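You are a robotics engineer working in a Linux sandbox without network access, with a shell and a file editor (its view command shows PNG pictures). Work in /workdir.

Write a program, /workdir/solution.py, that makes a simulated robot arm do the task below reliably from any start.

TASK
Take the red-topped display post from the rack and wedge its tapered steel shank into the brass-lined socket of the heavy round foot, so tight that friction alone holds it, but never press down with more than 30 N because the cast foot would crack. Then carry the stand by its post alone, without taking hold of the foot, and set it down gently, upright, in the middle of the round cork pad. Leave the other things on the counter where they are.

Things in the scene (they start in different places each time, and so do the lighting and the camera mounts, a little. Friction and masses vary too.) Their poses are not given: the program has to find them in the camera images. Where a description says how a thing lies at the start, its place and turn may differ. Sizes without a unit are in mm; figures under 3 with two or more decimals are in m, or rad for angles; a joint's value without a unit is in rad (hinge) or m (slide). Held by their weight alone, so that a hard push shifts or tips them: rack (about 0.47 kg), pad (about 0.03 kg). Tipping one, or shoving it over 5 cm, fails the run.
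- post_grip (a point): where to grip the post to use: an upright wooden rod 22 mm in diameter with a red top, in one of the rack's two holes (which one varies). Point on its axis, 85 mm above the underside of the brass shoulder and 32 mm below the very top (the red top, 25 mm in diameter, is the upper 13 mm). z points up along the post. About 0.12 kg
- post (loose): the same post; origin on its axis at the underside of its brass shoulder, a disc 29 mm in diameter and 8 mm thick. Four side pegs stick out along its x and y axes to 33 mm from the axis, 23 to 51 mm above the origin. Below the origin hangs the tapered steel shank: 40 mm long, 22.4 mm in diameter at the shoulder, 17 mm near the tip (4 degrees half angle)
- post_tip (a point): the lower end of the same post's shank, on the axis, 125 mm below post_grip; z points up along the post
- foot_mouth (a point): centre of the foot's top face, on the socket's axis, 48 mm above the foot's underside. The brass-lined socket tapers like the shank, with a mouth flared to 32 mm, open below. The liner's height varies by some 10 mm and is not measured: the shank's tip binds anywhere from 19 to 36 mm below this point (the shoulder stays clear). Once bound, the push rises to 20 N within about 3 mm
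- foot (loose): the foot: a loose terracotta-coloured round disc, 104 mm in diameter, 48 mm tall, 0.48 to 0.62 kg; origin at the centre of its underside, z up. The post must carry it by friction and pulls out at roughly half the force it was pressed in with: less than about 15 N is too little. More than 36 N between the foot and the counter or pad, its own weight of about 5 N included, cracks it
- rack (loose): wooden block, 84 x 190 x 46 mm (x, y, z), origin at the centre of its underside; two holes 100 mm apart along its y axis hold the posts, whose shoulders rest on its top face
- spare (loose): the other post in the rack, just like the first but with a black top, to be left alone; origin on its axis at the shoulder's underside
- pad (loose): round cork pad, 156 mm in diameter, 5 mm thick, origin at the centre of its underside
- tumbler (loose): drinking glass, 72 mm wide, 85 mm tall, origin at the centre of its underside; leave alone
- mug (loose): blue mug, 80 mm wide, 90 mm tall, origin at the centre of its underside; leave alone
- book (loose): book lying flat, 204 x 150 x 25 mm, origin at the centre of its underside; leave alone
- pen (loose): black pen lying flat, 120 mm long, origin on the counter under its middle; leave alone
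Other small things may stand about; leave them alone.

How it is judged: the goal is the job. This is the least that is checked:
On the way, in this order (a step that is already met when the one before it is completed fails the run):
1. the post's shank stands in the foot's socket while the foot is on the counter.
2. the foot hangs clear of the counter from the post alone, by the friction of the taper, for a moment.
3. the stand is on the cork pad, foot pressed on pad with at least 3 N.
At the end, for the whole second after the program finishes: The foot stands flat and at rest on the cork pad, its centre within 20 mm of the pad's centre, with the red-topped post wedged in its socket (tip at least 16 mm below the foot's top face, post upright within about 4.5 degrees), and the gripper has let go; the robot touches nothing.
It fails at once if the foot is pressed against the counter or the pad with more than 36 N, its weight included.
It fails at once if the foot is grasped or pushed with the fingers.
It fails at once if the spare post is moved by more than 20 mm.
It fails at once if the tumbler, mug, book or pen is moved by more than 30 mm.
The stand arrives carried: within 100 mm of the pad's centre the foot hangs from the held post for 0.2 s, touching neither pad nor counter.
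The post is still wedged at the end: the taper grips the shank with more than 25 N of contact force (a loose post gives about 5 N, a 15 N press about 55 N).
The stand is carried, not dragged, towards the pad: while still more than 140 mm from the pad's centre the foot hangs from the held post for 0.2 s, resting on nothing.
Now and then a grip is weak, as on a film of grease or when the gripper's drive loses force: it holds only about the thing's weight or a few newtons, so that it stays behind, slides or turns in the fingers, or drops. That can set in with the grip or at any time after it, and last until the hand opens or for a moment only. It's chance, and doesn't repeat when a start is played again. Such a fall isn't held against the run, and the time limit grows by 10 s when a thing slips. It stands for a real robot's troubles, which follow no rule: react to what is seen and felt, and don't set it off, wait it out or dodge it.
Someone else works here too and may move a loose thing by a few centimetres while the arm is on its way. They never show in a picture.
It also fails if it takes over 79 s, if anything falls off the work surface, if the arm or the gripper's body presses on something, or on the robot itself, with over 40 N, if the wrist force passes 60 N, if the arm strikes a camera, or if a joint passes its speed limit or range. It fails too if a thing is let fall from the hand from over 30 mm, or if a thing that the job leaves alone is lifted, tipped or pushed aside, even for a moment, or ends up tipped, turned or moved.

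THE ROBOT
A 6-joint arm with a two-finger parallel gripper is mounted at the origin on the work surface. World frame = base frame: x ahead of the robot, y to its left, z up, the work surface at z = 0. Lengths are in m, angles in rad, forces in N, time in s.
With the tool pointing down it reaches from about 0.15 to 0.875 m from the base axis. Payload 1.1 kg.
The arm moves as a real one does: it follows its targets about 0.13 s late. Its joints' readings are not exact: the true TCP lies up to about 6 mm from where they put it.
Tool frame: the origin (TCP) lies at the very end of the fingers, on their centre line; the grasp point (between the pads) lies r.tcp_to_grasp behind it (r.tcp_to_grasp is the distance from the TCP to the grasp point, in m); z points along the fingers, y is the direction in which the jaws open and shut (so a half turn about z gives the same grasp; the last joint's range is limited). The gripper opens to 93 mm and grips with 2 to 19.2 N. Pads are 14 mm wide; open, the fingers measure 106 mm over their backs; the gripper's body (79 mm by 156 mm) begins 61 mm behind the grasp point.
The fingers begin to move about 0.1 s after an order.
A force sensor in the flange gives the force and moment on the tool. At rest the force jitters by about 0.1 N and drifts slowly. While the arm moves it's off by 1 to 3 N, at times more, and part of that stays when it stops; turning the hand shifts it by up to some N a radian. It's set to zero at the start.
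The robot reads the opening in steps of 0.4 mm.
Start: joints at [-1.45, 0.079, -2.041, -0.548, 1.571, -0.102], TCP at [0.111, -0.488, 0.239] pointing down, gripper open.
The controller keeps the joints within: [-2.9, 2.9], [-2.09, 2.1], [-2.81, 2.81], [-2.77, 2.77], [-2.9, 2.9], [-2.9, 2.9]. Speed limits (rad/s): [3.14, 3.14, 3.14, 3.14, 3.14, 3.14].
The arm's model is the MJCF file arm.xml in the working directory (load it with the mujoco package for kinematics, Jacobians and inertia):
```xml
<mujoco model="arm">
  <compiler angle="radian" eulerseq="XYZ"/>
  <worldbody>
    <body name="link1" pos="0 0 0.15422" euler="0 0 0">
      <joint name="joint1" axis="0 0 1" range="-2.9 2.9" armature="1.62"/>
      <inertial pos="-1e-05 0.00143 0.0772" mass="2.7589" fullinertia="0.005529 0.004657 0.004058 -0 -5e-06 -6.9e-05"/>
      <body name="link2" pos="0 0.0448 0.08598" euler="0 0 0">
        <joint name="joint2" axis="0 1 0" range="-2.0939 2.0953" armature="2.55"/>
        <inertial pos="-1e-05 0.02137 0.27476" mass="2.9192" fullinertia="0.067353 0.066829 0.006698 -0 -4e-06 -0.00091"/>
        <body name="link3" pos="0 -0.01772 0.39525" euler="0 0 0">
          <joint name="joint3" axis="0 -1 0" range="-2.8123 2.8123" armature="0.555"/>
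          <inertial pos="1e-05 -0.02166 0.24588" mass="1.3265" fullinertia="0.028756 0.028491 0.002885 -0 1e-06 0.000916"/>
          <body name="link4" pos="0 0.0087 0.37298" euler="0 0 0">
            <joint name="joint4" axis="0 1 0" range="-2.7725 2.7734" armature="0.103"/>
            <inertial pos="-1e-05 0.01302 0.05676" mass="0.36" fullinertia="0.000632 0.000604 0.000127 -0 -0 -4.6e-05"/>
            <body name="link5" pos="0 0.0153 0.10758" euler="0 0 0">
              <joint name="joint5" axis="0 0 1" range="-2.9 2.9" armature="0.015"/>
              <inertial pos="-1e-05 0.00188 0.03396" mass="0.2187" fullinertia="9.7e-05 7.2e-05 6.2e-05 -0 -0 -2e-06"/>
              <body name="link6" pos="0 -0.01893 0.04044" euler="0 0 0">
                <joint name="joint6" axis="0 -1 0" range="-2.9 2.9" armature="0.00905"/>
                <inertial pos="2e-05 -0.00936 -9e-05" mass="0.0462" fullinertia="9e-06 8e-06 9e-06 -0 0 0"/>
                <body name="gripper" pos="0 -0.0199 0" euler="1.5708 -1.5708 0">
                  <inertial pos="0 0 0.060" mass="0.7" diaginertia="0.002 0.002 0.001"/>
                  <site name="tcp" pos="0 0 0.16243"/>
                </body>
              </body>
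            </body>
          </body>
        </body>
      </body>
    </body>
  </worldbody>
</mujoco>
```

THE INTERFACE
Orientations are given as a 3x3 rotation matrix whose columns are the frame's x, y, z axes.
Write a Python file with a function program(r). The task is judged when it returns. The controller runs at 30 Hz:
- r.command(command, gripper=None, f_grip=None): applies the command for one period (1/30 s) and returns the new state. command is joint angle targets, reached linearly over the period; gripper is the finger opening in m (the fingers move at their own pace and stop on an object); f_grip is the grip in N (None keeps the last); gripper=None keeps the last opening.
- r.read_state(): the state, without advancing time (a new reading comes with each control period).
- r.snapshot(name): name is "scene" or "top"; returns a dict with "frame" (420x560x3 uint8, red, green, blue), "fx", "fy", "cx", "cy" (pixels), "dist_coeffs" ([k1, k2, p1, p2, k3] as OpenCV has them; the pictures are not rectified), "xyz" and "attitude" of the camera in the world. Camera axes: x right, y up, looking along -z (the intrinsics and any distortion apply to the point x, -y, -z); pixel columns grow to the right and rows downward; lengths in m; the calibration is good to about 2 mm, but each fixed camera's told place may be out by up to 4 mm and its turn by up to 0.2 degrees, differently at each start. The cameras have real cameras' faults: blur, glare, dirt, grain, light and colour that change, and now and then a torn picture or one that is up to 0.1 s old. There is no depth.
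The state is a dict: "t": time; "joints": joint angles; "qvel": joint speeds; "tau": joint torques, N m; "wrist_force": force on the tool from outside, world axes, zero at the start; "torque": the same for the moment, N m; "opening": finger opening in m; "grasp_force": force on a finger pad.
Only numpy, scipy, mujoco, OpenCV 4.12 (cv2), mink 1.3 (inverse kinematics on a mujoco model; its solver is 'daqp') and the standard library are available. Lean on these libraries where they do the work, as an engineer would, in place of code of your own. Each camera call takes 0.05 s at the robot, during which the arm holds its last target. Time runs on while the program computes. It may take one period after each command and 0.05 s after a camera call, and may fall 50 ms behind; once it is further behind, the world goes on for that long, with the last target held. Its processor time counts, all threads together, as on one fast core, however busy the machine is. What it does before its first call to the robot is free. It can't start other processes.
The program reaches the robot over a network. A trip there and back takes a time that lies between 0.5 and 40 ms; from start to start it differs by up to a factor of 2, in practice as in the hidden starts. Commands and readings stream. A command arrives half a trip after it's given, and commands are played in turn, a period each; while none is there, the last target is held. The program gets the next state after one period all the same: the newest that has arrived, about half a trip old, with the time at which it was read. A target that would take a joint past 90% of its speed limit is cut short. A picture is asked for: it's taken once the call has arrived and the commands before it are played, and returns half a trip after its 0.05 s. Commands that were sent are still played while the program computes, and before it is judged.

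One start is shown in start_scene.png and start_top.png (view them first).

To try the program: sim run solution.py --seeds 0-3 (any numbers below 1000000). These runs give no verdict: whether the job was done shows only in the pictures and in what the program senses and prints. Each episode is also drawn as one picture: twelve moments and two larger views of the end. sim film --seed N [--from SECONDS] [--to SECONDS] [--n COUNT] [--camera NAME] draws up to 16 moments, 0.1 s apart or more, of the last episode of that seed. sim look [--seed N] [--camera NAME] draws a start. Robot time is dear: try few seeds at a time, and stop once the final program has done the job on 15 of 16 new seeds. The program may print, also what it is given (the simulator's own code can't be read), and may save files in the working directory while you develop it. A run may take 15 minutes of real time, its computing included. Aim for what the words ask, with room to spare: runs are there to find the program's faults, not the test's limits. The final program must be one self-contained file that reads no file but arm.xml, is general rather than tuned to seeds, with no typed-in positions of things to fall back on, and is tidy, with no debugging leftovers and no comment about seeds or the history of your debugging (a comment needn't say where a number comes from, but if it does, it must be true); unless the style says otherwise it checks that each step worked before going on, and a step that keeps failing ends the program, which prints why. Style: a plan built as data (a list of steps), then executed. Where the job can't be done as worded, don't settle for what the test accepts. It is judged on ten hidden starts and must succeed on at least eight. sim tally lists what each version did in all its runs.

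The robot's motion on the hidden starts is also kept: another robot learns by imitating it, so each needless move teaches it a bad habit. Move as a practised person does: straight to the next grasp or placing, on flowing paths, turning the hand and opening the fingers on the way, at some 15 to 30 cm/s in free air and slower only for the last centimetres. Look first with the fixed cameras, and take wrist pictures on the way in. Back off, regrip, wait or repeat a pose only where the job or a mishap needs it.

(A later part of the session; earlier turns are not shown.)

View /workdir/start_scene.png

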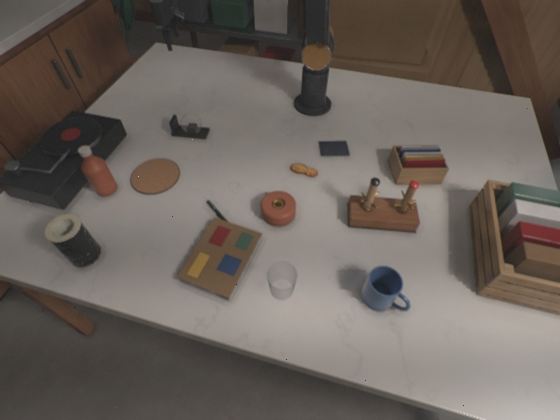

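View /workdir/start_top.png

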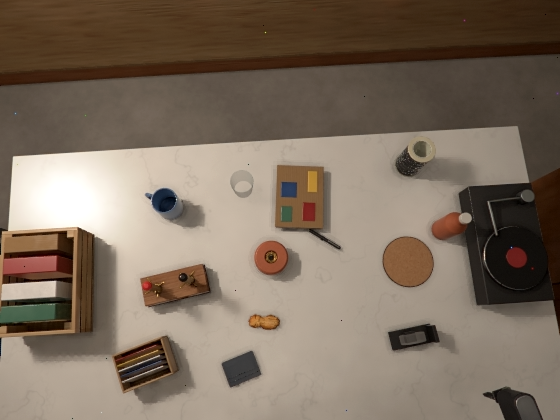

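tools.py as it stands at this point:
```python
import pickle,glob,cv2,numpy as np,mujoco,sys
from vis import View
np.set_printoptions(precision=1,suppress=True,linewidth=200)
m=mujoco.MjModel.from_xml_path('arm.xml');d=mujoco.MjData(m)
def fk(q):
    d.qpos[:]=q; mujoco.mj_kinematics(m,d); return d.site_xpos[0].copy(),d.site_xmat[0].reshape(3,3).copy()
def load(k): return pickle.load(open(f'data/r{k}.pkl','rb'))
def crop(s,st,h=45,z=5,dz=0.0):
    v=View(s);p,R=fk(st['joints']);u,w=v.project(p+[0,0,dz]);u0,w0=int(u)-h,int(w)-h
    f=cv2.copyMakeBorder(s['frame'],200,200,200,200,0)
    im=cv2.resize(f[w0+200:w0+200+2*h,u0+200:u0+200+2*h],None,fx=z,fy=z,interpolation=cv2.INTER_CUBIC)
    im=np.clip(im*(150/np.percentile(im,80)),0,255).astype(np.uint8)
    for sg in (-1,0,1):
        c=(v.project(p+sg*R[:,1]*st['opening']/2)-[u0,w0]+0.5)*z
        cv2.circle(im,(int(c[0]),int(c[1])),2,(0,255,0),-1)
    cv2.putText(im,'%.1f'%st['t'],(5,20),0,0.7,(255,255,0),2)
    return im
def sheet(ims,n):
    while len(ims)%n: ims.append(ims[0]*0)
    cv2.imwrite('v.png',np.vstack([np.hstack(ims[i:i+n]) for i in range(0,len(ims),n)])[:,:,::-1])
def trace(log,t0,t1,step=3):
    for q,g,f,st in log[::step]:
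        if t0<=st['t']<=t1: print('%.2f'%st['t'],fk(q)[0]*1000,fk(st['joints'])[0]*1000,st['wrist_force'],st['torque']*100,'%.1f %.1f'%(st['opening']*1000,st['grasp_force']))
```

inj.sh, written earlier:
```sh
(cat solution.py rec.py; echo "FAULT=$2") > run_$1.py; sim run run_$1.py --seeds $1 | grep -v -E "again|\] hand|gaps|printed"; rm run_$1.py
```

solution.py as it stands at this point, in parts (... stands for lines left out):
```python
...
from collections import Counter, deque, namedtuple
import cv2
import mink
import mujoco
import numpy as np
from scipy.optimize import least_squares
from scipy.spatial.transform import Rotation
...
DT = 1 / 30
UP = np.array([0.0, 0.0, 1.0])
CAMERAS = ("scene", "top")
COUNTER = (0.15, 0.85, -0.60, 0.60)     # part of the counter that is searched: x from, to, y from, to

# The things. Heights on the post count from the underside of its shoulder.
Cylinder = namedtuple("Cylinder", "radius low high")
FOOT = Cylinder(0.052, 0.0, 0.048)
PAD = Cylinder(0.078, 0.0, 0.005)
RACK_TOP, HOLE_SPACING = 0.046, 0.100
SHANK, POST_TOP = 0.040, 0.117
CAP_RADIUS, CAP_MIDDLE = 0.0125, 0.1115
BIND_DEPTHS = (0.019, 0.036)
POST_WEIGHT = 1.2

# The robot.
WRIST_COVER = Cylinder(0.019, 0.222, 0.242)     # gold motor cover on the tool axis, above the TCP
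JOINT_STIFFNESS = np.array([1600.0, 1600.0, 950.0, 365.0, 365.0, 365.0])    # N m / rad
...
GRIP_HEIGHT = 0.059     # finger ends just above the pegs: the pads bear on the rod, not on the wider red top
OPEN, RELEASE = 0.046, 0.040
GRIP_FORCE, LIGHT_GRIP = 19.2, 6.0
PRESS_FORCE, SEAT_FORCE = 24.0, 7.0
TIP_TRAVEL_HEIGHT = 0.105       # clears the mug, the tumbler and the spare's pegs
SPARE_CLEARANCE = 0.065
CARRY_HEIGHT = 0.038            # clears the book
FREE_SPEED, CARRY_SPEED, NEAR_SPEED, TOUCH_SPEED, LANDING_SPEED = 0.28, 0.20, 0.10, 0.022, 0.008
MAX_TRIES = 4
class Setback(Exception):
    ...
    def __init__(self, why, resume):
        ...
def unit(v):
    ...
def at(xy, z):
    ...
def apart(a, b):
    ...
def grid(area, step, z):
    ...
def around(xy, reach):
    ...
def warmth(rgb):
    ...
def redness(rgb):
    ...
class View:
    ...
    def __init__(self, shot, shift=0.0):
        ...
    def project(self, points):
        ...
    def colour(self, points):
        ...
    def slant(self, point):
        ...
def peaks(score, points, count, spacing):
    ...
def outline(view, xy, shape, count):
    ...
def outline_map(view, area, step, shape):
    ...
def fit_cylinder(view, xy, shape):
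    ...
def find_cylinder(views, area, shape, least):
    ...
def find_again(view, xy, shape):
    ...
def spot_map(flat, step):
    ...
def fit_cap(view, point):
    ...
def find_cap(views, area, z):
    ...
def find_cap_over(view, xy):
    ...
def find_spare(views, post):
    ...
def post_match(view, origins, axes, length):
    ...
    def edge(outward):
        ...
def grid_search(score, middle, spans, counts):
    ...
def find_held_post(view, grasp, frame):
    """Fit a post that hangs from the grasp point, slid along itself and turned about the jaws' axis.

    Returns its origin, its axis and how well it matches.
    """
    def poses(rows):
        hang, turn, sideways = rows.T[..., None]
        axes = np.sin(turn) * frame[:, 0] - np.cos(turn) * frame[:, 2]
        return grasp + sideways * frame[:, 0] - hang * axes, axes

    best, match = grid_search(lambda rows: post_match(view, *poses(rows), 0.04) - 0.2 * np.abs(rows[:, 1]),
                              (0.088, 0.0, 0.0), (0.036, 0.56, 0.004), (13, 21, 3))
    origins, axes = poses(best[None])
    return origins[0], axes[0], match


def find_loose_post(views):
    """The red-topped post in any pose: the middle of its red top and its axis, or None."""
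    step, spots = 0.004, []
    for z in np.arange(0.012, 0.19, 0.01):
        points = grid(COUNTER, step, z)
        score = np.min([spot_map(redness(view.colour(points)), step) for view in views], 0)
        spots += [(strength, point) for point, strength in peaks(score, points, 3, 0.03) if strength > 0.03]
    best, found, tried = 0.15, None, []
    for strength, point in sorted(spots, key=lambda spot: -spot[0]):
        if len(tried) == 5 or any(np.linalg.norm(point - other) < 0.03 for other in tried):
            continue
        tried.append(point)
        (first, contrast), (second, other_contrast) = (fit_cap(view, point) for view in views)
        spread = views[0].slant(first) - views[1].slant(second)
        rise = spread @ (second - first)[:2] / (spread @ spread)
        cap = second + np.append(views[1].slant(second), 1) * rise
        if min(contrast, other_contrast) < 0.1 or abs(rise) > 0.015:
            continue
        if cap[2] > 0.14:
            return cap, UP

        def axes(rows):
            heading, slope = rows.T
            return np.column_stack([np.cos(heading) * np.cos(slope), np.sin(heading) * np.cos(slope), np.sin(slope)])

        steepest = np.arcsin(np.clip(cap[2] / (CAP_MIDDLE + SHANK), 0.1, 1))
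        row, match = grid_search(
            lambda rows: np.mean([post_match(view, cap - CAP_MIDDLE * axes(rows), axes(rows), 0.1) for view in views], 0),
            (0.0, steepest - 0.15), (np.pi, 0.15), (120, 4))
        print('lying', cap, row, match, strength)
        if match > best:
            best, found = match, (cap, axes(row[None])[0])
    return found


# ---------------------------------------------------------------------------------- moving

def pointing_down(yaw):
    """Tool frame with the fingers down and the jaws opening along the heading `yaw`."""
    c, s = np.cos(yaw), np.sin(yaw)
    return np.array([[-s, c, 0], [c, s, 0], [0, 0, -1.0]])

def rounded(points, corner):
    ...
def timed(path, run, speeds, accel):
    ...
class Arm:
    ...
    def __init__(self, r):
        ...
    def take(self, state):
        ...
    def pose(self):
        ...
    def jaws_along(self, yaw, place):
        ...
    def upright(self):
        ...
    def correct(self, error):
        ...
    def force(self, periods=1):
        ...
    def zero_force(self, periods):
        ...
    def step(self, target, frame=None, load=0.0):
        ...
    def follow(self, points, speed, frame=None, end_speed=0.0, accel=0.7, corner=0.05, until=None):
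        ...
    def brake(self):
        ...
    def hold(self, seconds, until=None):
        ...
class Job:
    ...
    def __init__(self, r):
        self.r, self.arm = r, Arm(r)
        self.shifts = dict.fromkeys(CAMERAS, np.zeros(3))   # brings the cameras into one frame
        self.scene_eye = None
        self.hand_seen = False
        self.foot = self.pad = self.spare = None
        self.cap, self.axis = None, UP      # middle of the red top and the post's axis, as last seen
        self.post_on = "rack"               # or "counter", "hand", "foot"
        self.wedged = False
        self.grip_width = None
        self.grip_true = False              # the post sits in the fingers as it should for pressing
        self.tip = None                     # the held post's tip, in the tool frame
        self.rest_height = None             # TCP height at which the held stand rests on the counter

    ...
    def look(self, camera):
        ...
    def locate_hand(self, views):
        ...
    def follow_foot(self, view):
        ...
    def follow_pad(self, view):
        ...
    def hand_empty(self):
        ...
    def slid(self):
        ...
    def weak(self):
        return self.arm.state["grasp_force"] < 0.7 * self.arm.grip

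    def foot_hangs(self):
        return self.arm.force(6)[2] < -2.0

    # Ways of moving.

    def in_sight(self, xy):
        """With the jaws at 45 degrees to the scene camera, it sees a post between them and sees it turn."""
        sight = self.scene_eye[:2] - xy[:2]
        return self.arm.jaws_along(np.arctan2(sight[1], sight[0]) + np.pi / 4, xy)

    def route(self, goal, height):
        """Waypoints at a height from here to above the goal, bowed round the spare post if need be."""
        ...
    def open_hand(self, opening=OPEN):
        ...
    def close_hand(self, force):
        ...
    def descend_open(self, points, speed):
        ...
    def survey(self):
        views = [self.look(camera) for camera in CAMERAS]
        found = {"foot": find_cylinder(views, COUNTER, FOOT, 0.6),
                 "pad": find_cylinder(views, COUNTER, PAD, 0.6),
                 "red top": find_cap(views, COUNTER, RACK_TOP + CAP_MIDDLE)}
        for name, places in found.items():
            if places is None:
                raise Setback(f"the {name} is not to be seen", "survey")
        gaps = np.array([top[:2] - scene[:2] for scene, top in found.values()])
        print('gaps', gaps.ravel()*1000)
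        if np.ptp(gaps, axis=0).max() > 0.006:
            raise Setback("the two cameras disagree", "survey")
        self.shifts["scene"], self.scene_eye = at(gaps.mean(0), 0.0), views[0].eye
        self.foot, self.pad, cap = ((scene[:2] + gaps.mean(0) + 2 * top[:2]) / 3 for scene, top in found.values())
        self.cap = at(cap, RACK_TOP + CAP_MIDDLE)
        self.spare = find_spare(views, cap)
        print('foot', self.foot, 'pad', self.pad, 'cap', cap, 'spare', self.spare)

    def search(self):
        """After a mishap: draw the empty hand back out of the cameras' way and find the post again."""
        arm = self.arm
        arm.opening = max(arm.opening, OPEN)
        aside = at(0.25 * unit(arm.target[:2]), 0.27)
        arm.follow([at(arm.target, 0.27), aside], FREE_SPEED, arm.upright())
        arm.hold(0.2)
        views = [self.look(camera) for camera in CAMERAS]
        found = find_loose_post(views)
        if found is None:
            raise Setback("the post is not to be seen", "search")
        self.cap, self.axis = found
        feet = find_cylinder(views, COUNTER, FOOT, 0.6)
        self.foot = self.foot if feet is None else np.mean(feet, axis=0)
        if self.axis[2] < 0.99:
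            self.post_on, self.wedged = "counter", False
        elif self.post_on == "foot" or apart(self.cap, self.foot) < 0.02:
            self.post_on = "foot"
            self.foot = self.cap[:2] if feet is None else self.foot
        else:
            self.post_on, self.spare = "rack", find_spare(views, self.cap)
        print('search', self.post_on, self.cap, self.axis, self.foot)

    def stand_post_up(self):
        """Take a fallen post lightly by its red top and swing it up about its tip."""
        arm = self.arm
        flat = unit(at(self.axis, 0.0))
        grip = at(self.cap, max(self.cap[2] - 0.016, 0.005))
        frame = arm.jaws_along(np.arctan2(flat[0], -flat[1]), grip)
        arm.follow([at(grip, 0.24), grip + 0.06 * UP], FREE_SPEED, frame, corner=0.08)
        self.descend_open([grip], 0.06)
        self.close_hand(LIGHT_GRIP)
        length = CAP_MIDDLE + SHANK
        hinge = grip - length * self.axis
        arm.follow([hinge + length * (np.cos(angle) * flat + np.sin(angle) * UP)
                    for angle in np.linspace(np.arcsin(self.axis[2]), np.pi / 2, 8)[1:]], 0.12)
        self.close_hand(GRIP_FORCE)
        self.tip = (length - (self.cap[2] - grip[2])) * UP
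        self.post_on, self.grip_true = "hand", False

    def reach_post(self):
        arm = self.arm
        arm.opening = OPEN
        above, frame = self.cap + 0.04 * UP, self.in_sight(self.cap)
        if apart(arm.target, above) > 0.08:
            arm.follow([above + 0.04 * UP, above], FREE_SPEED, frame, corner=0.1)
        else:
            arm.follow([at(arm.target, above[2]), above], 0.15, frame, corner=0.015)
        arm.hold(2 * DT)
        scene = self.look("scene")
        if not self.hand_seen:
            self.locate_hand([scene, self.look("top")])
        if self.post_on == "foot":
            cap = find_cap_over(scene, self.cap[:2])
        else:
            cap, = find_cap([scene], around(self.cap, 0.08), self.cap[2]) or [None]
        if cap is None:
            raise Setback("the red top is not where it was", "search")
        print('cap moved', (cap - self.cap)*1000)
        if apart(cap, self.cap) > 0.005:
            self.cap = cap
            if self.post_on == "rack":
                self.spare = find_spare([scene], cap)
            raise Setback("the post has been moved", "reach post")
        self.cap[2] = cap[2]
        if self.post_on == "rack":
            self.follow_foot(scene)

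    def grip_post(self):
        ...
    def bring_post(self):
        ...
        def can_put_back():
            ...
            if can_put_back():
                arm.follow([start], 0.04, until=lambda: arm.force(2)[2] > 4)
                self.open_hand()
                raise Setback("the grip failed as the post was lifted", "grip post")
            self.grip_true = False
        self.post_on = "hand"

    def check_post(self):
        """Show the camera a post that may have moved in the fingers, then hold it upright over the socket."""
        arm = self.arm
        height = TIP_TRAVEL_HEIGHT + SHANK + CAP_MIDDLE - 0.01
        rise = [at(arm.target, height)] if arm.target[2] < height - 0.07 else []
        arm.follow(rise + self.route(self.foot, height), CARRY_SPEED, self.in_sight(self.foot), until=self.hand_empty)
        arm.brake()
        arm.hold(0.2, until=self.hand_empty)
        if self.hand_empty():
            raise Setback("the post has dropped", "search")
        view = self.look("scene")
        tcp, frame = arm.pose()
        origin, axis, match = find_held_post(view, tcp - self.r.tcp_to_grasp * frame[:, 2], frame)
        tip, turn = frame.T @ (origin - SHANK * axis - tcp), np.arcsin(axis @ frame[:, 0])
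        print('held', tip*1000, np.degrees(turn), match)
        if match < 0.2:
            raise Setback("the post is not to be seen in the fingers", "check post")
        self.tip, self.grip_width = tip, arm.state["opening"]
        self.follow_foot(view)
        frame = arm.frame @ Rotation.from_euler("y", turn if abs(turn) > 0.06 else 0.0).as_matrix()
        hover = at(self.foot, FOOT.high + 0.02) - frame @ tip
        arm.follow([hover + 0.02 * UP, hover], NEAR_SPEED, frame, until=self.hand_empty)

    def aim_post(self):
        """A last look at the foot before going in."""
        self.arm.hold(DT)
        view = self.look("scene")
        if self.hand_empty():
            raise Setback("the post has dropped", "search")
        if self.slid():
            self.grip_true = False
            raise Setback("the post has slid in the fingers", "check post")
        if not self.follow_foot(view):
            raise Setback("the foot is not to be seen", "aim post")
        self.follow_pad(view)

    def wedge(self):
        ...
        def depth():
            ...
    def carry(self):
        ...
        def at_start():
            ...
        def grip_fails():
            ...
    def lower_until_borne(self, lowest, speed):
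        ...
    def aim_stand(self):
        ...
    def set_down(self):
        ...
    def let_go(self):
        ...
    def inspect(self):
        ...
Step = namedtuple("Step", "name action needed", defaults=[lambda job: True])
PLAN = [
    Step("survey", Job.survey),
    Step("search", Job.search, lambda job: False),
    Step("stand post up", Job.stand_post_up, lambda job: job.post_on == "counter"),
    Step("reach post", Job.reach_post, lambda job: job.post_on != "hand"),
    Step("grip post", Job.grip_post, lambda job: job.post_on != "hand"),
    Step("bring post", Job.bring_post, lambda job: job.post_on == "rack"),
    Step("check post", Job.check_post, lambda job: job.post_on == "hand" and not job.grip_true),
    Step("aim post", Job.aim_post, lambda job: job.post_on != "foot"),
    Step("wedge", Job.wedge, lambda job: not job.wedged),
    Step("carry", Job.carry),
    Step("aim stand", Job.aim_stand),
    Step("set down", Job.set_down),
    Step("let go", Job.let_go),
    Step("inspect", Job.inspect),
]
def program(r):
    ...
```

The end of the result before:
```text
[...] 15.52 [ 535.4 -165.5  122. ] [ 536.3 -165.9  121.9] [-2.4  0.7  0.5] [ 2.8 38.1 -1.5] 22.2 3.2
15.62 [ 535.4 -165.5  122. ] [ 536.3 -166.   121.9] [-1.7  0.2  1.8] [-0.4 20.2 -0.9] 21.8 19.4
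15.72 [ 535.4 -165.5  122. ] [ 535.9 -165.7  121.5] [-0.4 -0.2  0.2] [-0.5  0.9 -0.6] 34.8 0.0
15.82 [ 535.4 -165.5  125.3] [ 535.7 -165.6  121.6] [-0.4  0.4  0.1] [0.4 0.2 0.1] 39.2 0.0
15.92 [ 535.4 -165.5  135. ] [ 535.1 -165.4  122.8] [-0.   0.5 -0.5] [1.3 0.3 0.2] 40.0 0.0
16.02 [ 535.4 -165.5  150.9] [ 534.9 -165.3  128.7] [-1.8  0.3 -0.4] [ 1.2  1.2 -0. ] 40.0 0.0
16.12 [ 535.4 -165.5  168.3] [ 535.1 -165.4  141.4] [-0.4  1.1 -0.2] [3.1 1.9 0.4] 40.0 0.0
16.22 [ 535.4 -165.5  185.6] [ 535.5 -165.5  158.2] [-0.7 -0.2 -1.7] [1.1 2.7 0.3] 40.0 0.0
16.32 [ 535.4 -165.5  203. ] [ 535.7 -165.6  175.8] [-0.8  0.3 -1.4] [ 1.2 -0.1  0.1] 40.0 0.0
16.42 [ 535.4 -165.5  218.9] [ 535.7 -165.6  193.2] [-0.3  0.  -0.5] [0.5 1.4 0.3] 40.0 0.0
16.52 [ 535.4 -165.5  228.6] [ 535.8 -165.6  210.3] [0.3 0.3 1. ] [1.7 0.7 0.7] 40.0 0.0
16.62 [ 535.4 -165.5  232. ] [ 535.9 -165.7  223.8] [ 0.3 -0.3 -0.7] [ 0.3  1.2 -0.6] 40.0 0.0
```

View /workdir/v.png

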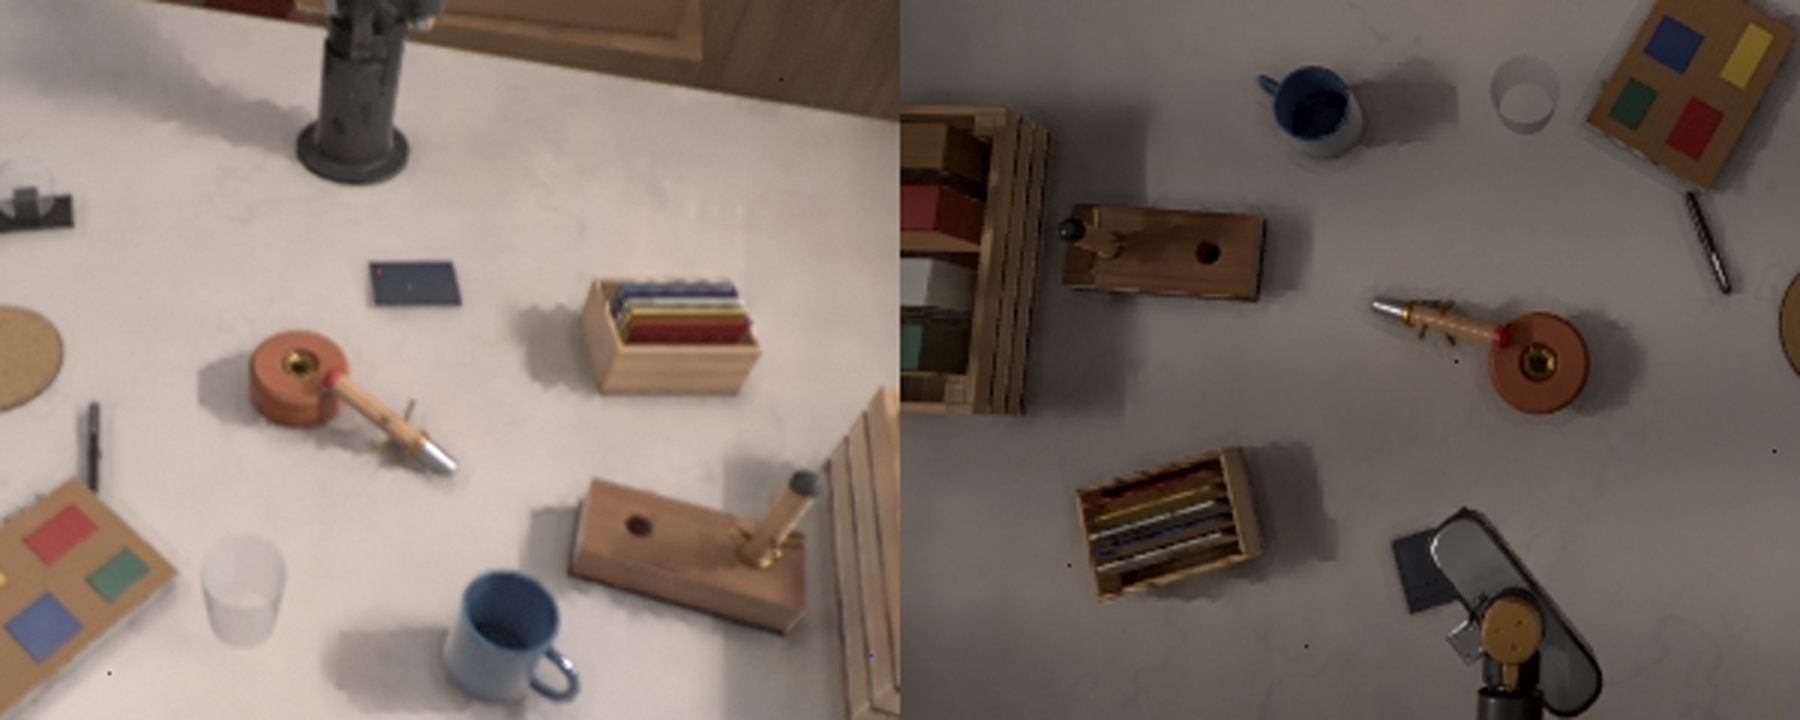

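```bash
cd /workdir; python - <<'E'
s=open('solution.py').read()
a=s.index("def find_loose_post"); b=s.index("# ---------------------------------------------------------------------------------- moving")
s=s[:a]+'''def triangulate_cap(views, point):
    """The red top near a point, from both views, or None."""
    (first, contrast), (second, other_contrast) = (fit_cap(view, point) for view in views)
    spread = views[0].slant(first) - views[1].slant(second)
    rise = spread @ (second - first)[:2] / (spread @ spread)
    if min(contrast, other_contrast) < 0.06 or abs(rise) > 0.015:
        return None
    return second + np.append(views[1].slant(second), 1) * rise


def fit_lying_post(views, cap):
    """The axis of a post whose red top is at `cap` and whose tip is low down, and how well it matches."""
    def axes(rows):
        heading, slope = rows.T
        return np.column_stack([np.cos(heading) * np.cos(slope), np.sin(heading) * np.cos(slope), np.sin(slope)])

    def match(rows):
        return np.mean([post_match(view, cap - CAP_MIDDLE * axes(rows), axes(rows), 0.1) for view in views], 0)

    steepest = np.arcsin(np.clip(cap[2] / (CAP_MIDDLE + SHANK), 0.1, 1))
    best, value = grid_search(match, (0.0, steepest - 0.15), (np.pi, 0.15), (120, 4))
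    return axes(best[None])[0], value


def find_loose_post(views, first_views, area):
    """The red-topped post in any pose: the middle of its red top and its axis, or None.

    Low red things that already show in `first_views` are passed over.
    """
    step, upright, spots = 0.004, 0.14, []
    for z in np.arange(0.012, 0.19, 0.008):
        points = grid(area, step, z)
        maps = [spot_map(redness(view.colour(points)), step) for view in views]
        if z < upright:
            maps = [now - np.maximum(spot_map(redness(view.colour(points)), step), 0) for now, view in zip(maps, first_views)]
        spots += [spot for spot in peaks(np.min(maps, 0), points, 2, 0.03) if spot[1] > 0.03]
    tried = []
    for point, strength in sorted(spots, key=lambda spot: -spot[1]):
        if any(np.linalg.norm(point - other) < 0.03 for other in tried):
            continue
        tried.append(point)
        cap = triangulate_cap(views, point)
        if cap is None:
            continue
        if cap[2] > upright:
            return cap, UP
        axis, match = fit_lying_post(views, cap)
        print('lying', cap, axis, match, strength)
        if match > 0.3:
            return cap, axis
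    return None


'''+s[b:]
s=s.replace("self.scene_eye = None","self.first_views = None")
s=s.replace("self.scene_eye[:2]","self.first_views[0].eye[:2]")
s=s.replace('''        self.shifts["scene"], self.scene_eye = at(gaps.mean(0), 0.0), views[0].eye
''','''        self.shifts["scene"] = at(gaps.mean(0), 0.0)
        views[0].eye += self.shifts["scene"]
        self.first_views = views
''')
s=s.replace("found = find_loose_post(views)","found = find_loose_post(views, self.first_views, around(self.lost_at, 0.3))")
s=s.replace('''        aside = at(0.25 * unit(arm.target[:2]), 0.27)
        arm.follow([at(arm.target, 0.27), aside], FREE_SPEED, arm.upright())
''','''        if np.linalg.norm(arm.target[:2]) > 0.26:
            self.lost_at = arm.target
            arm.follow([at(arm.target, 0.27), at(0.25 * unit(arm.target[:2]), 0.27)], FREE_SPEED, arm.upright())
''')
s=s.replace("        self.wedged = False\n        self.grip_width","        self.lost_at = None                 # where the hand was at the last mishap\n        self.wedged = False\n        self.grip_width")
a=s.index("    def stand_post_up"); b=s.index("    def reach_post")
s=s[:a]+'''    def hold_on_fallen_post(self, frame):
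        """A point of the fallen post's axis to take it by, and the TCP for that, with the fingers clear of the foot."""
        fingers = np.array([frame @ [x, y, 0] for x in (-0.007, 0.007) for y in np.linspace(-0.03, 0.03, 7)])
        for below_cap in (0.0, 0.02, 0.035):
            point = self.cap - below_cap * self.axis
            by_foot = min(apart(point + finger, self.foot) for finger in fingers) < FOOT.radius + 0.006
            tcp = at(point, max(point[2] - 0.016, FOOT.high + 0.006 if by_foot else 0.006))
            if tcp[2] < point[2] - 0.006:
                return point, tcp
        raise Setback("the fallen post lies too close to the foot", "search")

    def stand_post_up(self):
        """Take a fallen post lightly near its top and swing it up about its tip."""
        arm = self.arm
        flat = unit(at(self.axis, 0.0))
        frame = arm.jaws_along(np.arctan2(flat[0], -flat[1]), self.cap)
        point, grip = self.hold_on_fallen_post(frame)
        arm.follow([at(grip, 0.24), grip + 0.06 * UP], FREE_SPEED, frame, corner=0.08)
        self.descend_open([grip], 0.06)
        self.close_hand(LIGHT_GRIP)
        length = CAP_MIDDLE + SHANK - np.linalg.norm(self.cap - point)
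        hinge = grip - length * self.axis
        arm.follow([hinge + length * (np.cos(angle) * flat + np.sin(angle) * UP)
                    for angle in np.linspace(np.arcsin(self.axis[2]), np.pi / 2, 8)[1:]], 0.12)
        self.close_hand(GRIP_FORCE)
        self.post_on, self.grip_true = "hand", False

'''+s[b:]
open('solution.py','w').write(s)
E
cat > l.py <<'E'
from tools import load
from solution import *
import time
log,sh=load(48250)
np.set_printoptions(precision=3,suppress=True)
first=[View(sh[i][1]) for i in (0,1)]
g=np.mean([(lambda x:(x[1]-x[0])[:2])(x) for x in (find_cylinder(first,COUNTER,FOOT,.6),find_cylinder(first,COUNTER,PAD,.6))],0)
first[0].eye+=at(g,0)
for k in (4,6,8):
    vs=[View(sh[k][1],at(g,0)),View(sh[k+1][1])]
    t=time.process_time();print(find_loose_post(vs,first,around([.45,.1],.3)),time.process_time()-t, find_cylinder(vs,COUNTER,FOOT,.6))
E
python l.py;  sh inj.sh 8 "dict(step='bring post',after=45,g=0.03,dur=8)"
```

```text
lying [0.457 0.074 0.066] [-0.244 -0.824  0.511] 0.32915175 0.12285659
(array([0.457, 0.074, 0.066]), array([-0.244, -0.824,  0.511])) 0.5881085949999998 [array([0.434, 0.035]), array([0.433, 0.036])]
lying [0.457 0.074 0.066] [-0.233 -0.81   0.538] 0.33169764 0.12467624
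(array([0.457, 0.074, 0.066]), array([-0.233, -0.81 ,  0.538])) 0.5398007789999997 [array([0.434, 0.035]), array([0.433, 0.036])]
lying [0.457 0.073 0.066] [-0.246 -0.832  0.496] 0.33164284 0.121755704
(array([0.457, 0.073, 0.066]), array([-0.246, -0.832,  0.496])) 0.583702035 [array([0.434, 0.035]), array([0.433, 0.036])]
seed 8: ran (26.36 s, 0.42 s of it while the program computed)
  peaks (forces smoothed over 0.04 s; joint_speed as a share of its limit): {'wrist_N': 12.7, 'joint_speed': 0.7}; upsets: ['foot was moved 16 mm at 11.3 s']
    [0.00] foot [0.4335 0.0362] pad [ 0.4808 -0.2964] cap [0.5396 0.3799] spare [0.5466 0.4797]
    [4.36] offset [-1.8643  0.4189 -0.0465]
    [4.36] cap moved [ 0.4478 -0.5915  0.    ]
    [5.72] grip 0.021779999999999997 19.706360096629396 [ 0.5065  0.5064 -0.523 ]
    [7.19] INJECT
    [7.36] SLIP in bring
    [7.86] check post: the post has dropped
    [9.39] lying [0.4562 0.0742 0.0653] [-0.2706 -0.8344  0.4801] 0.32026157 0.12925407
    [9.39] search counter [0.4562 0.0742 0.0653] [-0.2706 -0.8344  0.4801] [0.4335 0.036 ]
    [13.05] grip 0.024155999999999997 5.999904495227675 [-0.4843 -0.3699 -0.2559]
    [14.72] grip 0.02376 19.200633923401682 [-0.6849 -0.7275 -1.4729]
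    [16.72] held [-57.4852   0.     117.8806] 22.459945569128283 0.2795708337783813
    [18.05] wedge: the shank missed the socket
    [18.95] held [-59.5969  -0.     121.304 ] 22.931604426079968 0.2789620612369537
    [20.38] wedge: the shank missed the socket
    [21.28] held [-59.5969  -0.     121.304 ] 22.931604426079982 0.2787324343429565
    [22.72] wedge: the shank missed the socket
    [23.62] held [-59.5969  -0.     121.304 ] 22.931604426079993 0.2798994634853363
    [25.02] wedge: the shank missed the socket
    [25.02] Giving up: 'wedge' has failed 4 times.
    log 48250
seed 8 drawn, picture: /workdir/pics/film_25_8.png
1 run
```

```bash
cd /workdir; python -c "
from tools import *
log,sh=load(48250);trace(log,13,15.2,3)
ims=[crop(s,st,dz=-0.06) for n,s,st in sh[6:12] if n=='scene'];sheet(ims,3)"; sim film --seed 8 --from 12.5 --to 18.2 --n 12
```

View /workdir/v.png

```text
13.05 [458.   73.8  54. ] [458.   73.8  54.1] [-1.8  3.2 -0.2] [2.5 1.4 5.6] 24.2 6.0
13.15 [458.6  75.6  57. ] [458.   73.8  54.1] [-1.8  3.  -0.1] [-0.1  2.   6.8] 24.2 6.0
13.25 [460.3  80.9  65.3] [457.2  74.7  54.2] [-1.8  2.7 -1.6] [-2.1  0.2  4.4] 24.2 6.0
13.35 [462.5  87.5  74.9] [457.7  78.2  59.3] [-2.2  2.  -1.8] [-3.4  2.9  4.4] 24.2 6.0
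13.45 [464.8  94.8  84. ] [460.6  84.3  69.1] [-2.3  2.6 -0.4] [-4.2  1.1  7.1] 24.2 6.0
13.55 [467.4 102.8  92.4] [463.1  91.3  78.8] [-0.9  1.9 -0.9] [-2.9  1.   6. ] 24.2 6.0
13.65 [470.2 111.4 100.1] [465.6  98.9  87.6] [-1.8  3.3 -0.9] [-4.3  1.4  6.5] 24.2 6.0
13.75 [473.2 120.5 107. ] [468.3 107.2  95.6] [-2.4  3.4 -0.7] [-3.3  1.4  6.5] 24.2 6.0
13.85 [476.3 130.2 113.2] [471.2 116.1 103. ] [-1.8  2.2  0.4] [-4.1  1.7  6.4] 24.2 6.0
13.95 [479.6 140.3 118.6] [474.5 125.5 109.8] [-2.3  2.8 -1.3] [-2.9  1.7  6.1] 24.2 6.0
14.05 [483.  150.7 123.1] [477.9 135.4 115.7] [-3.3  3.4 -2. ] [-4.5  2.3  6. ] 24.2 6.0
14.15 [486.5 161.5 126.8] [481.3 145.7 120.8] [-3.1  1.8 -2. ] [-4.5  2.7  5.7] 24.2 6.0
14.25 [490.  172.5 129.5] [485.  156.4 125.9] [-1.4  2.9 -0.5] [-3.2  1.5  6. ] 24.2 6.0
14.35 [493.7 183.7 131.2] [488.6 167.3 129.3] [-1.9  3.1 -0.7] [-3.   2.   5.4] 24.2 6.0
14.45 [497.2 194.4 132.3] [492.1 178.3 131. ] [-1.4  3.1 -0.7] [-2.7  1.3  5.9] 24.2 6.0
14.55 [498.8 199.4 132.7] [495.5 189.2 132. ] [-2.6  3.7 -0.8] [-1.1  1.   5.7] 24.2 6.0
14.65 [499.  200.2 132.8] [497.8 197.  132.4] [-1.7  2.9 -1.4] [-0.1  0.7  5.1] 23.8 19.2
14.75 [499.  200.2 133.7] [498.6 199.8 132.5] [-1.7  2.4 -1.8] [-1.4  1.4  4.9] 23.8 19.2
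14.85 [499.  200.2 138.9] [498.7 200.  132.6] [-2.2  2.4 -2. ] [-2.1  1.5  4.8] 23.8 19.2
14.95 [499.  200.2 151.5] [498.2 199.8 134.3] [-2.3  2.9 -1.7] [-4.2  1.1  6.3] 23.8 19.2
15.05 [499.  200.2 169.5] [498.3 199.8 143.7] [-2.4  3.  -2.2] [-2.8  1.1  5.5] 23.8 19.2
15.15 [499.  200.2 188.2] [498.7 200.  159.6] [-0.4  3.3 -3.2] [-3.3  0.7  5. ] 23.8 19.2
picture: /workdir/pics/part_0_8.png
```

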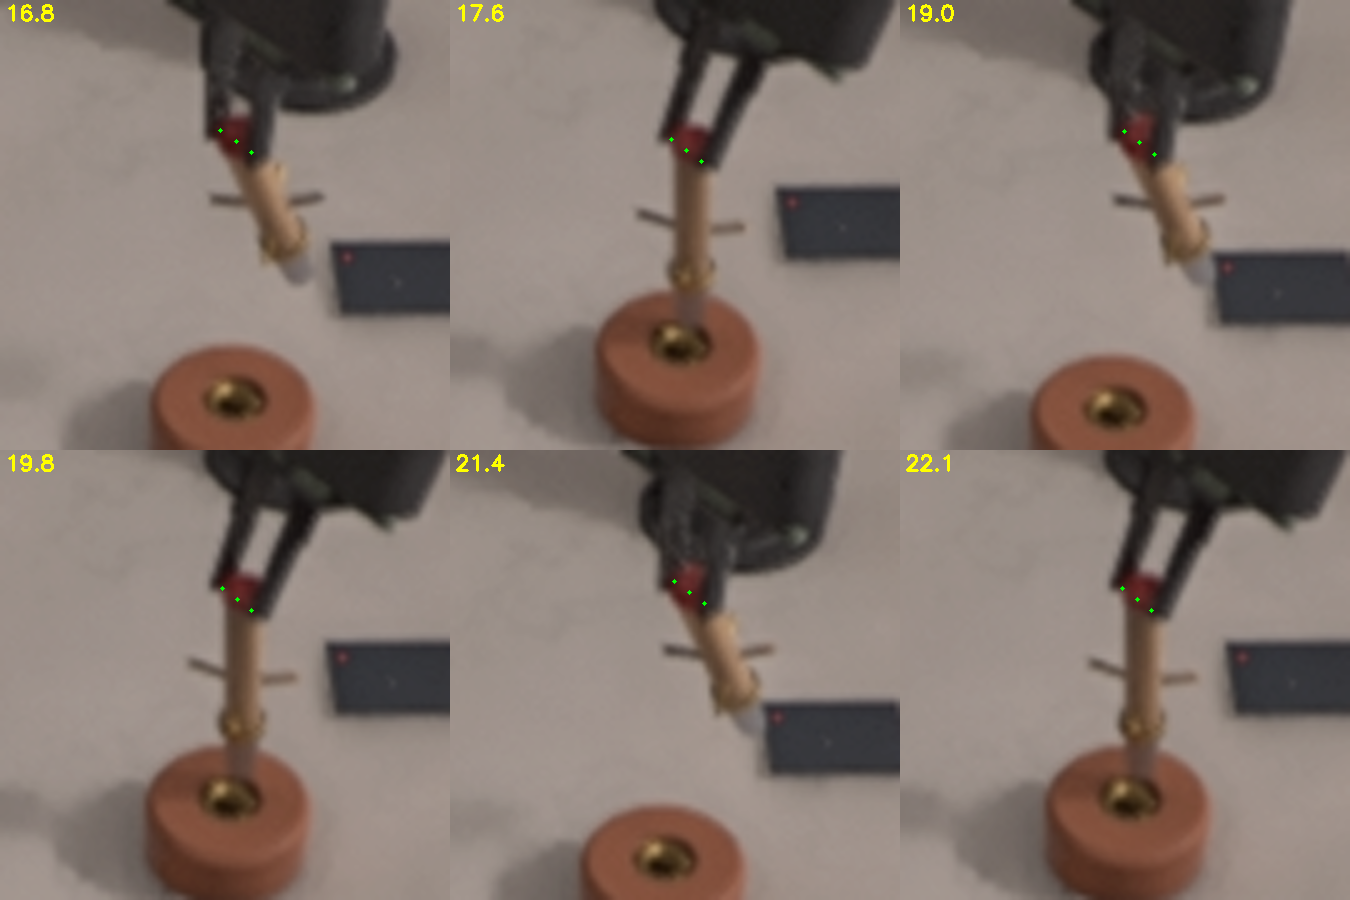

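```bash
cd /workdir; python - <<'E'
s=open('solution.py').read()
a=s.index("def fit_lying_post"); b=s.index("def find_loose_post")
s=s[:a]+'''def fit_lying_post(views, cap):
    """The axis of a post whose red top is at `cap` and whose tip lies on the counter, and how well it matches."""
    slope = np.arcsin((cap[2] - TIP_RADIUS) / (CAP_MIDDLE + SHANK))

    def axes(headings):
        return np.hstack([np.cos(headings), np.sin(headings), np.full_like(headings, np.tan(slope))]) * np.cos(slope)

    def match(headings):
        return np.mean([post_match(view, cap - CAP_MIDDLE * axes(headings), axes(headings), 0.1) for view in views], 0)

    best, value = grid_search(match, [0.0], [np.pi], [180])
    return axes(best[None])[0], value


'''+s[b:]
s=s.replace("SHANK, POST_TOP = 0.040, 0.117","SHANK, TIP_RADIUS = 0.040, 0.0085").replace("19.2, 6.0","19.2, 3.0")
s=s.replace("if match > 0.3:\n            return cap, axis","if match > 0.22:\n            return cap, axis")
s=s.replace('''    best, match = grid_search(lambda rows: post_match(view, *poses(rows), 0.04) - 0.2 * np.abs(rows[:, 1]),
                              (0.088, 0.0, 0.0), (0.036, 0.56, 0.004), (13, 21, 3))''','''    plumb = np.arctan2(frame[2, 0], -frame[2, 2])
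    best, match = grid_search(lambda rows: post_match(view, *poses(rows), 0.045) - 0.15 * np.abs(rows[:, 1] - plumb),
                              (0.088, plumb, 0.0), (0.036, 0.56, 0.004), (13, 21, 3))''')
s=s.replace('''    def in_sight(self, xy):
        """With the jaws at 45 degrees to the scene camera, it sees a post between them and sees it turn."""''','''    def facing_camera(self, xy, degrees):
        """The tool frame at a place with the jaws at an angle to the scene camera's line of sight."""''').replace("+ np.pi / 4, xy)","+ np.radians(degrees), xy)")
s=s.replace("above, frame = self.cap + 0.04 * UP, self.in_sight(self.cap)","above = self.cap + 0.04 * UP\n        frame = self.facing_camera(self.cap, 45)        # the red top then shows between the fingers")
a=s.index("    def check_post"); b=s.index("    def aim_post")
s=s[:a]+'''    def check_post(self):
        """Show the camera a post that may have moved in the fingers, then hold it upright over the socket."""
        arm = self.arm
        height = TIP_TRAVEL_HEIGHT + SHANK + CAP_MIDDLE - 0.015
        rise = [at(arm.target, height)] if arm.target[2] < height - 0.07 else []
        frame = self.facing_camera(self.foot, 15)       # a turn about the jaws' axis then shows best
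        arm.follow(rise + self.route(self.foot, height), CARRY_SPEED, frame, until=self.hand_empty)
        arm.brake()
        for _ in range(3):
            arm.hold(0.2, until=self.hand_empty)
            if self.hand_empty():
                raise Setback("the post has dropped", "search")
            view = self.look("scene")
            tcp, frame = arm.pose()
            origin, axis, match = find_held_post(view, tcp - self.r.tcp_to_grasp * frame[:, 2], frame)
            if match < 0.2:
                raise Setback("the post is not to be seen in the fingers", "check post")
            self.tip, self.grip_width = frame.T @ (origin - SHANK * axis - tcp), arm.state["opening"]
            lean = np.cross(axis, UP)
            print('held', self.tip*1000, np.degrees(lean), match)
            if np.linalg.norm(lean) < 0.06:
                break
            frame = Rotation.from_rotvec(lean).as_matrix() @ arm.frame
            arm.follow([at(self.foot, TIP_TRAVEL_HEIGHT - 0.005) - frame @ self.tip], NEAR_SPEED, frame)
        self.follow_foot(view)
        hover = at(self.foot, FOOT.high + 0.02) - arm.frame @ self.tip
        arm.follow([hover + 0.015 * UP, hover], NEAR_SPEED, until=self.hand_empty)

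'''+s[b:]
open('solution.py','w').write(s)
E
python l.py;  sh inj.sh 8 "dict(step='bring post',after=45,g=0.03,dur=8)"; sh inj.sh 11 "dict(step='bring post',after=40,g=0.0235,dur=3)"; sh inj.sh 12 "dict(step='carry',after=36,g=0.027)"
```

```text
lying [0.456 0.074 0.065] [-0.28  -0.884  0.373] 0.34596562 0.12878281
(array([0.456, 0.074, 0.065]), array([-0.28 , -0.884,  0.373])) 0.7597923569999998 [array([0.434, 0.035]), array([0.433, 0.036])]
None 0.789119753 [array([0.421, 0.045]), array([0.429, 0.046])]
None 0.7631323880000003 [array([0.421, 0.045]), array([0.429, 0.046])]
seed 8: ran (30.37 s, 0.5 s of it while the program computed)
  peaks (forces smoothed over 0.04 s; joint_speed as a share of its limit): {'wrist_N': 22.87, 'joint_speed': 0.42}; upsets: ['foot was moved 16 mm at 11.4 s']
    [0.00] foot [0.4335 0.0362] pad [ 0.4808 -0.2964] cap [0.5396 0.3799] spare [0.5466 0.4797]
    [4.35] offset [-1.9277  0.4056 -0.0386]
    [4.35] cap moved [ 0.4241 -0.6153 -0.    ]
    [5.72] grip 0.021779999999999997 19.688255786325044 [ 0.0512  0.3645 -0.1562]
    [7.18] INJECT
    [7.35] SLIP in bring
    [7.85] check post: the post has dropped
    [9.42] lying [0.4534 0.0759 0.0657] [-0.3565 -0.8545  0.3777] 0.3250336 0.11521848
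    [9.42] search counter [0.4534 0.0759 0.0657] [-0.3565 -0.8545  0.3777] [0.4336 0.036 ]
    [13.12] grip 0.024551999999999997 3.000009191018762 [-0.1771  0.6456  0.2841]
    [14.93] grip 0.02376 19.200044685400144 [-0.7602 -0.1562 -1.1119]
    [16.79] held [-11.4471   0.     131.0461] [-4.3444 -2.1316  0.    ] 0.3897119636688232
    [17.34] held [-11.1383  -0.     130.8099] [ 0.588   0.3309 -0.    ] 0.4004567856178284
    [19.71] pressed [-1.3486 -0.085   9.0961] 0.018571824706574466 0.017696984232000487 [0. 0.]
    [20.24] wedge: the post stands in the socket but needs a new grip
    [21.04] cap moved [ -0.3839   2.1173 -11.6427]
    [22.43] grip 0.021779999999999997 18.76367011485854 [0.2235 0.1034 0.6904]
    [23.49] pressed [ 0.1266 -0.5325 23.2022] 0.03185060680410498 0.030204773591333473 [-0.0013  0.    ]
    [24.29] weight [ 0.3524 -0.1198 -6.8167]
    [26.52] weight [ 1.1946  0.226  -5.8671]
    [27.77] down 0.000706231305339533
    [28.98] inspect [ 0.4808 -0.2964] [ 0.4795 -0.2946  0.1704]
    [28.98] Done: the stand is on the pad.
    log 48250
seed 8 drawn, picture: /workdir/pics/film_26_8.png
1 run
seed 11: ran (30.57 s, 0.45 s of it while the program computed)
  peaks (forces smoothed over 0.04 s; joint_speed as a share of its limit): {'wrist_N': 23.12, 'joint_speed': 0.37}
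    [0.00] foot [ 0.5902 -0.0511] pad [ 0.5121 -0.4049] cap [0.4599 0.3365] spare [0.4564 0.4364]
    [4.05] offset [-6.1946  0.798   0.1863]
    [4.05] cap moved [-62.6297  12.8347  -0.    ]
    [4.05] reach post: the post has been moved
    [4.88] cap moved [-0.0402  1.5282 -0.    ]
    [6.88] grip 0.000396 0.0 [-0.6423  0.5281  0.6893]
    [7.18] grip post: the fingers did not close on the post
    [9.52] search rack [0.4594 0.3375 0.1568] [0. 0. 1.] [ 0.5897 -0.052 ]
    [11.79] cap moved [0.1599 0.376  0.    ]
    [13.07] grip 0.021384 19.32814442552626 [-0.7231  0.5439 -0.4066]
    [14.37] INJECT
    [14.53] SLIP in bring
    [16.03] held [ 0.0161  0.     96.442 ] [-0.0024  0.0033  0.    ] 0.5275350213050842
    [19.17] pressed [-2.185  -0.7024  8.2449] 0.02604846571274702 0.02526690933579731 [-0.0003  0.    ]
    [19.70] wedge: the post stands in the socket but needs a new grip
    [20.63] cap moved [ -0.4505   1.1539 -10.4377]
    [22.01] grip 0.021384 19.175228867679834 [-0.5111 -0.2325  1.2504]
    [23.61] pressed [-0.3526 -0.8984 23.6172] 0.03781101720683484 0.036081053625980256 [-0.0008  0.    ]
    [24.41] weight [ 0.4641  0.8041 -7.4656]
    [26.71] weight [ 0.5259 -0.1572 -5.733 ]
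    [28.02] down 0.000497734993429394
    [29.18] inspect [ 0.5121 -0.4049] [ 0.5138 -0.4067  0.1647]
    [29.18] Done: the stand is on the pad.
    log 88306
seed 11 drawn, picture: /workdir/pics/film_27_11.png
1 run
seed 12: ran (28.82 s, 0.57 s of it while the program computed)
  peaks (forces smoothed over 0.04 s; joint_speed as a share of its limit): {'wrist_N': 22.53, 'joint_speed': 0.31}
    [0.00] foot [0.6255 0.0039] pad [ 0.411  -0.1739] cap [0.5153 0.2038] spare [0.5188 0.3038]
    [3.80] offset [-1.7501  6.201  -0.1295]
    [3.80] cap moved [ 1.5629 -0.1078 -0.    ]
    [5.18] grip 0.021779999999999997 19.849655461766815 [ 0.1407 -0.1188 -0.7172]
    [10.52] pressed [-0.9082 -0.7854 22.9146] 0.02811077034504217 0.02568490355623876 [-0.001  0.   ]
    [11.32] weight [-0.5142  0.0014 -8.285 ]
    [12.02] INJECT
    [12.35] check load [-0.3705  0.2095 -0.5539] 0.026927999999999997 0.0
    [12.62] carry: the grip on the stand failed
    [14.72] search foot [ 0.5159 -0.0706  0.1719] [0. 0. 1.] [ 0.5152 -0.0704]
    [16.87] cap moved [-0.3669  0.9679 -0.2619]
    [18.16] grip 0.021779999999999997 18.742900707228216 [-0.037  -0.3712 -1.1834]
    [18.69] weight [-0.6228 -0.0817  0.4706]
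    [19.06] check load [0.188  0.1395 0.6634] 0.021779999999999997 18.795509000552215
    [19.43] carry: the foot came off the post
    [22.89] pressed [-0.0475 -1.4614 23.5069] 0.029949261348429804 0.0269115297156874 [-0.0011 -0.0013]
    [23.69] weight [-0.0144  0.1794 -7.2717]
    [24.89] weight [-0.6268  0.3809 -5.3227]
    [26.22] down -0.00011120207577505759
    [27.42] inspect [ 0.411  -0.1739] [ 0.4102 -0.1723  0.1716]
    [27.42] Done: the stand is on the pad.
    log 91980
seed 12 drawn, picture: /workdir/pics/film_28_12.png
1 run
```

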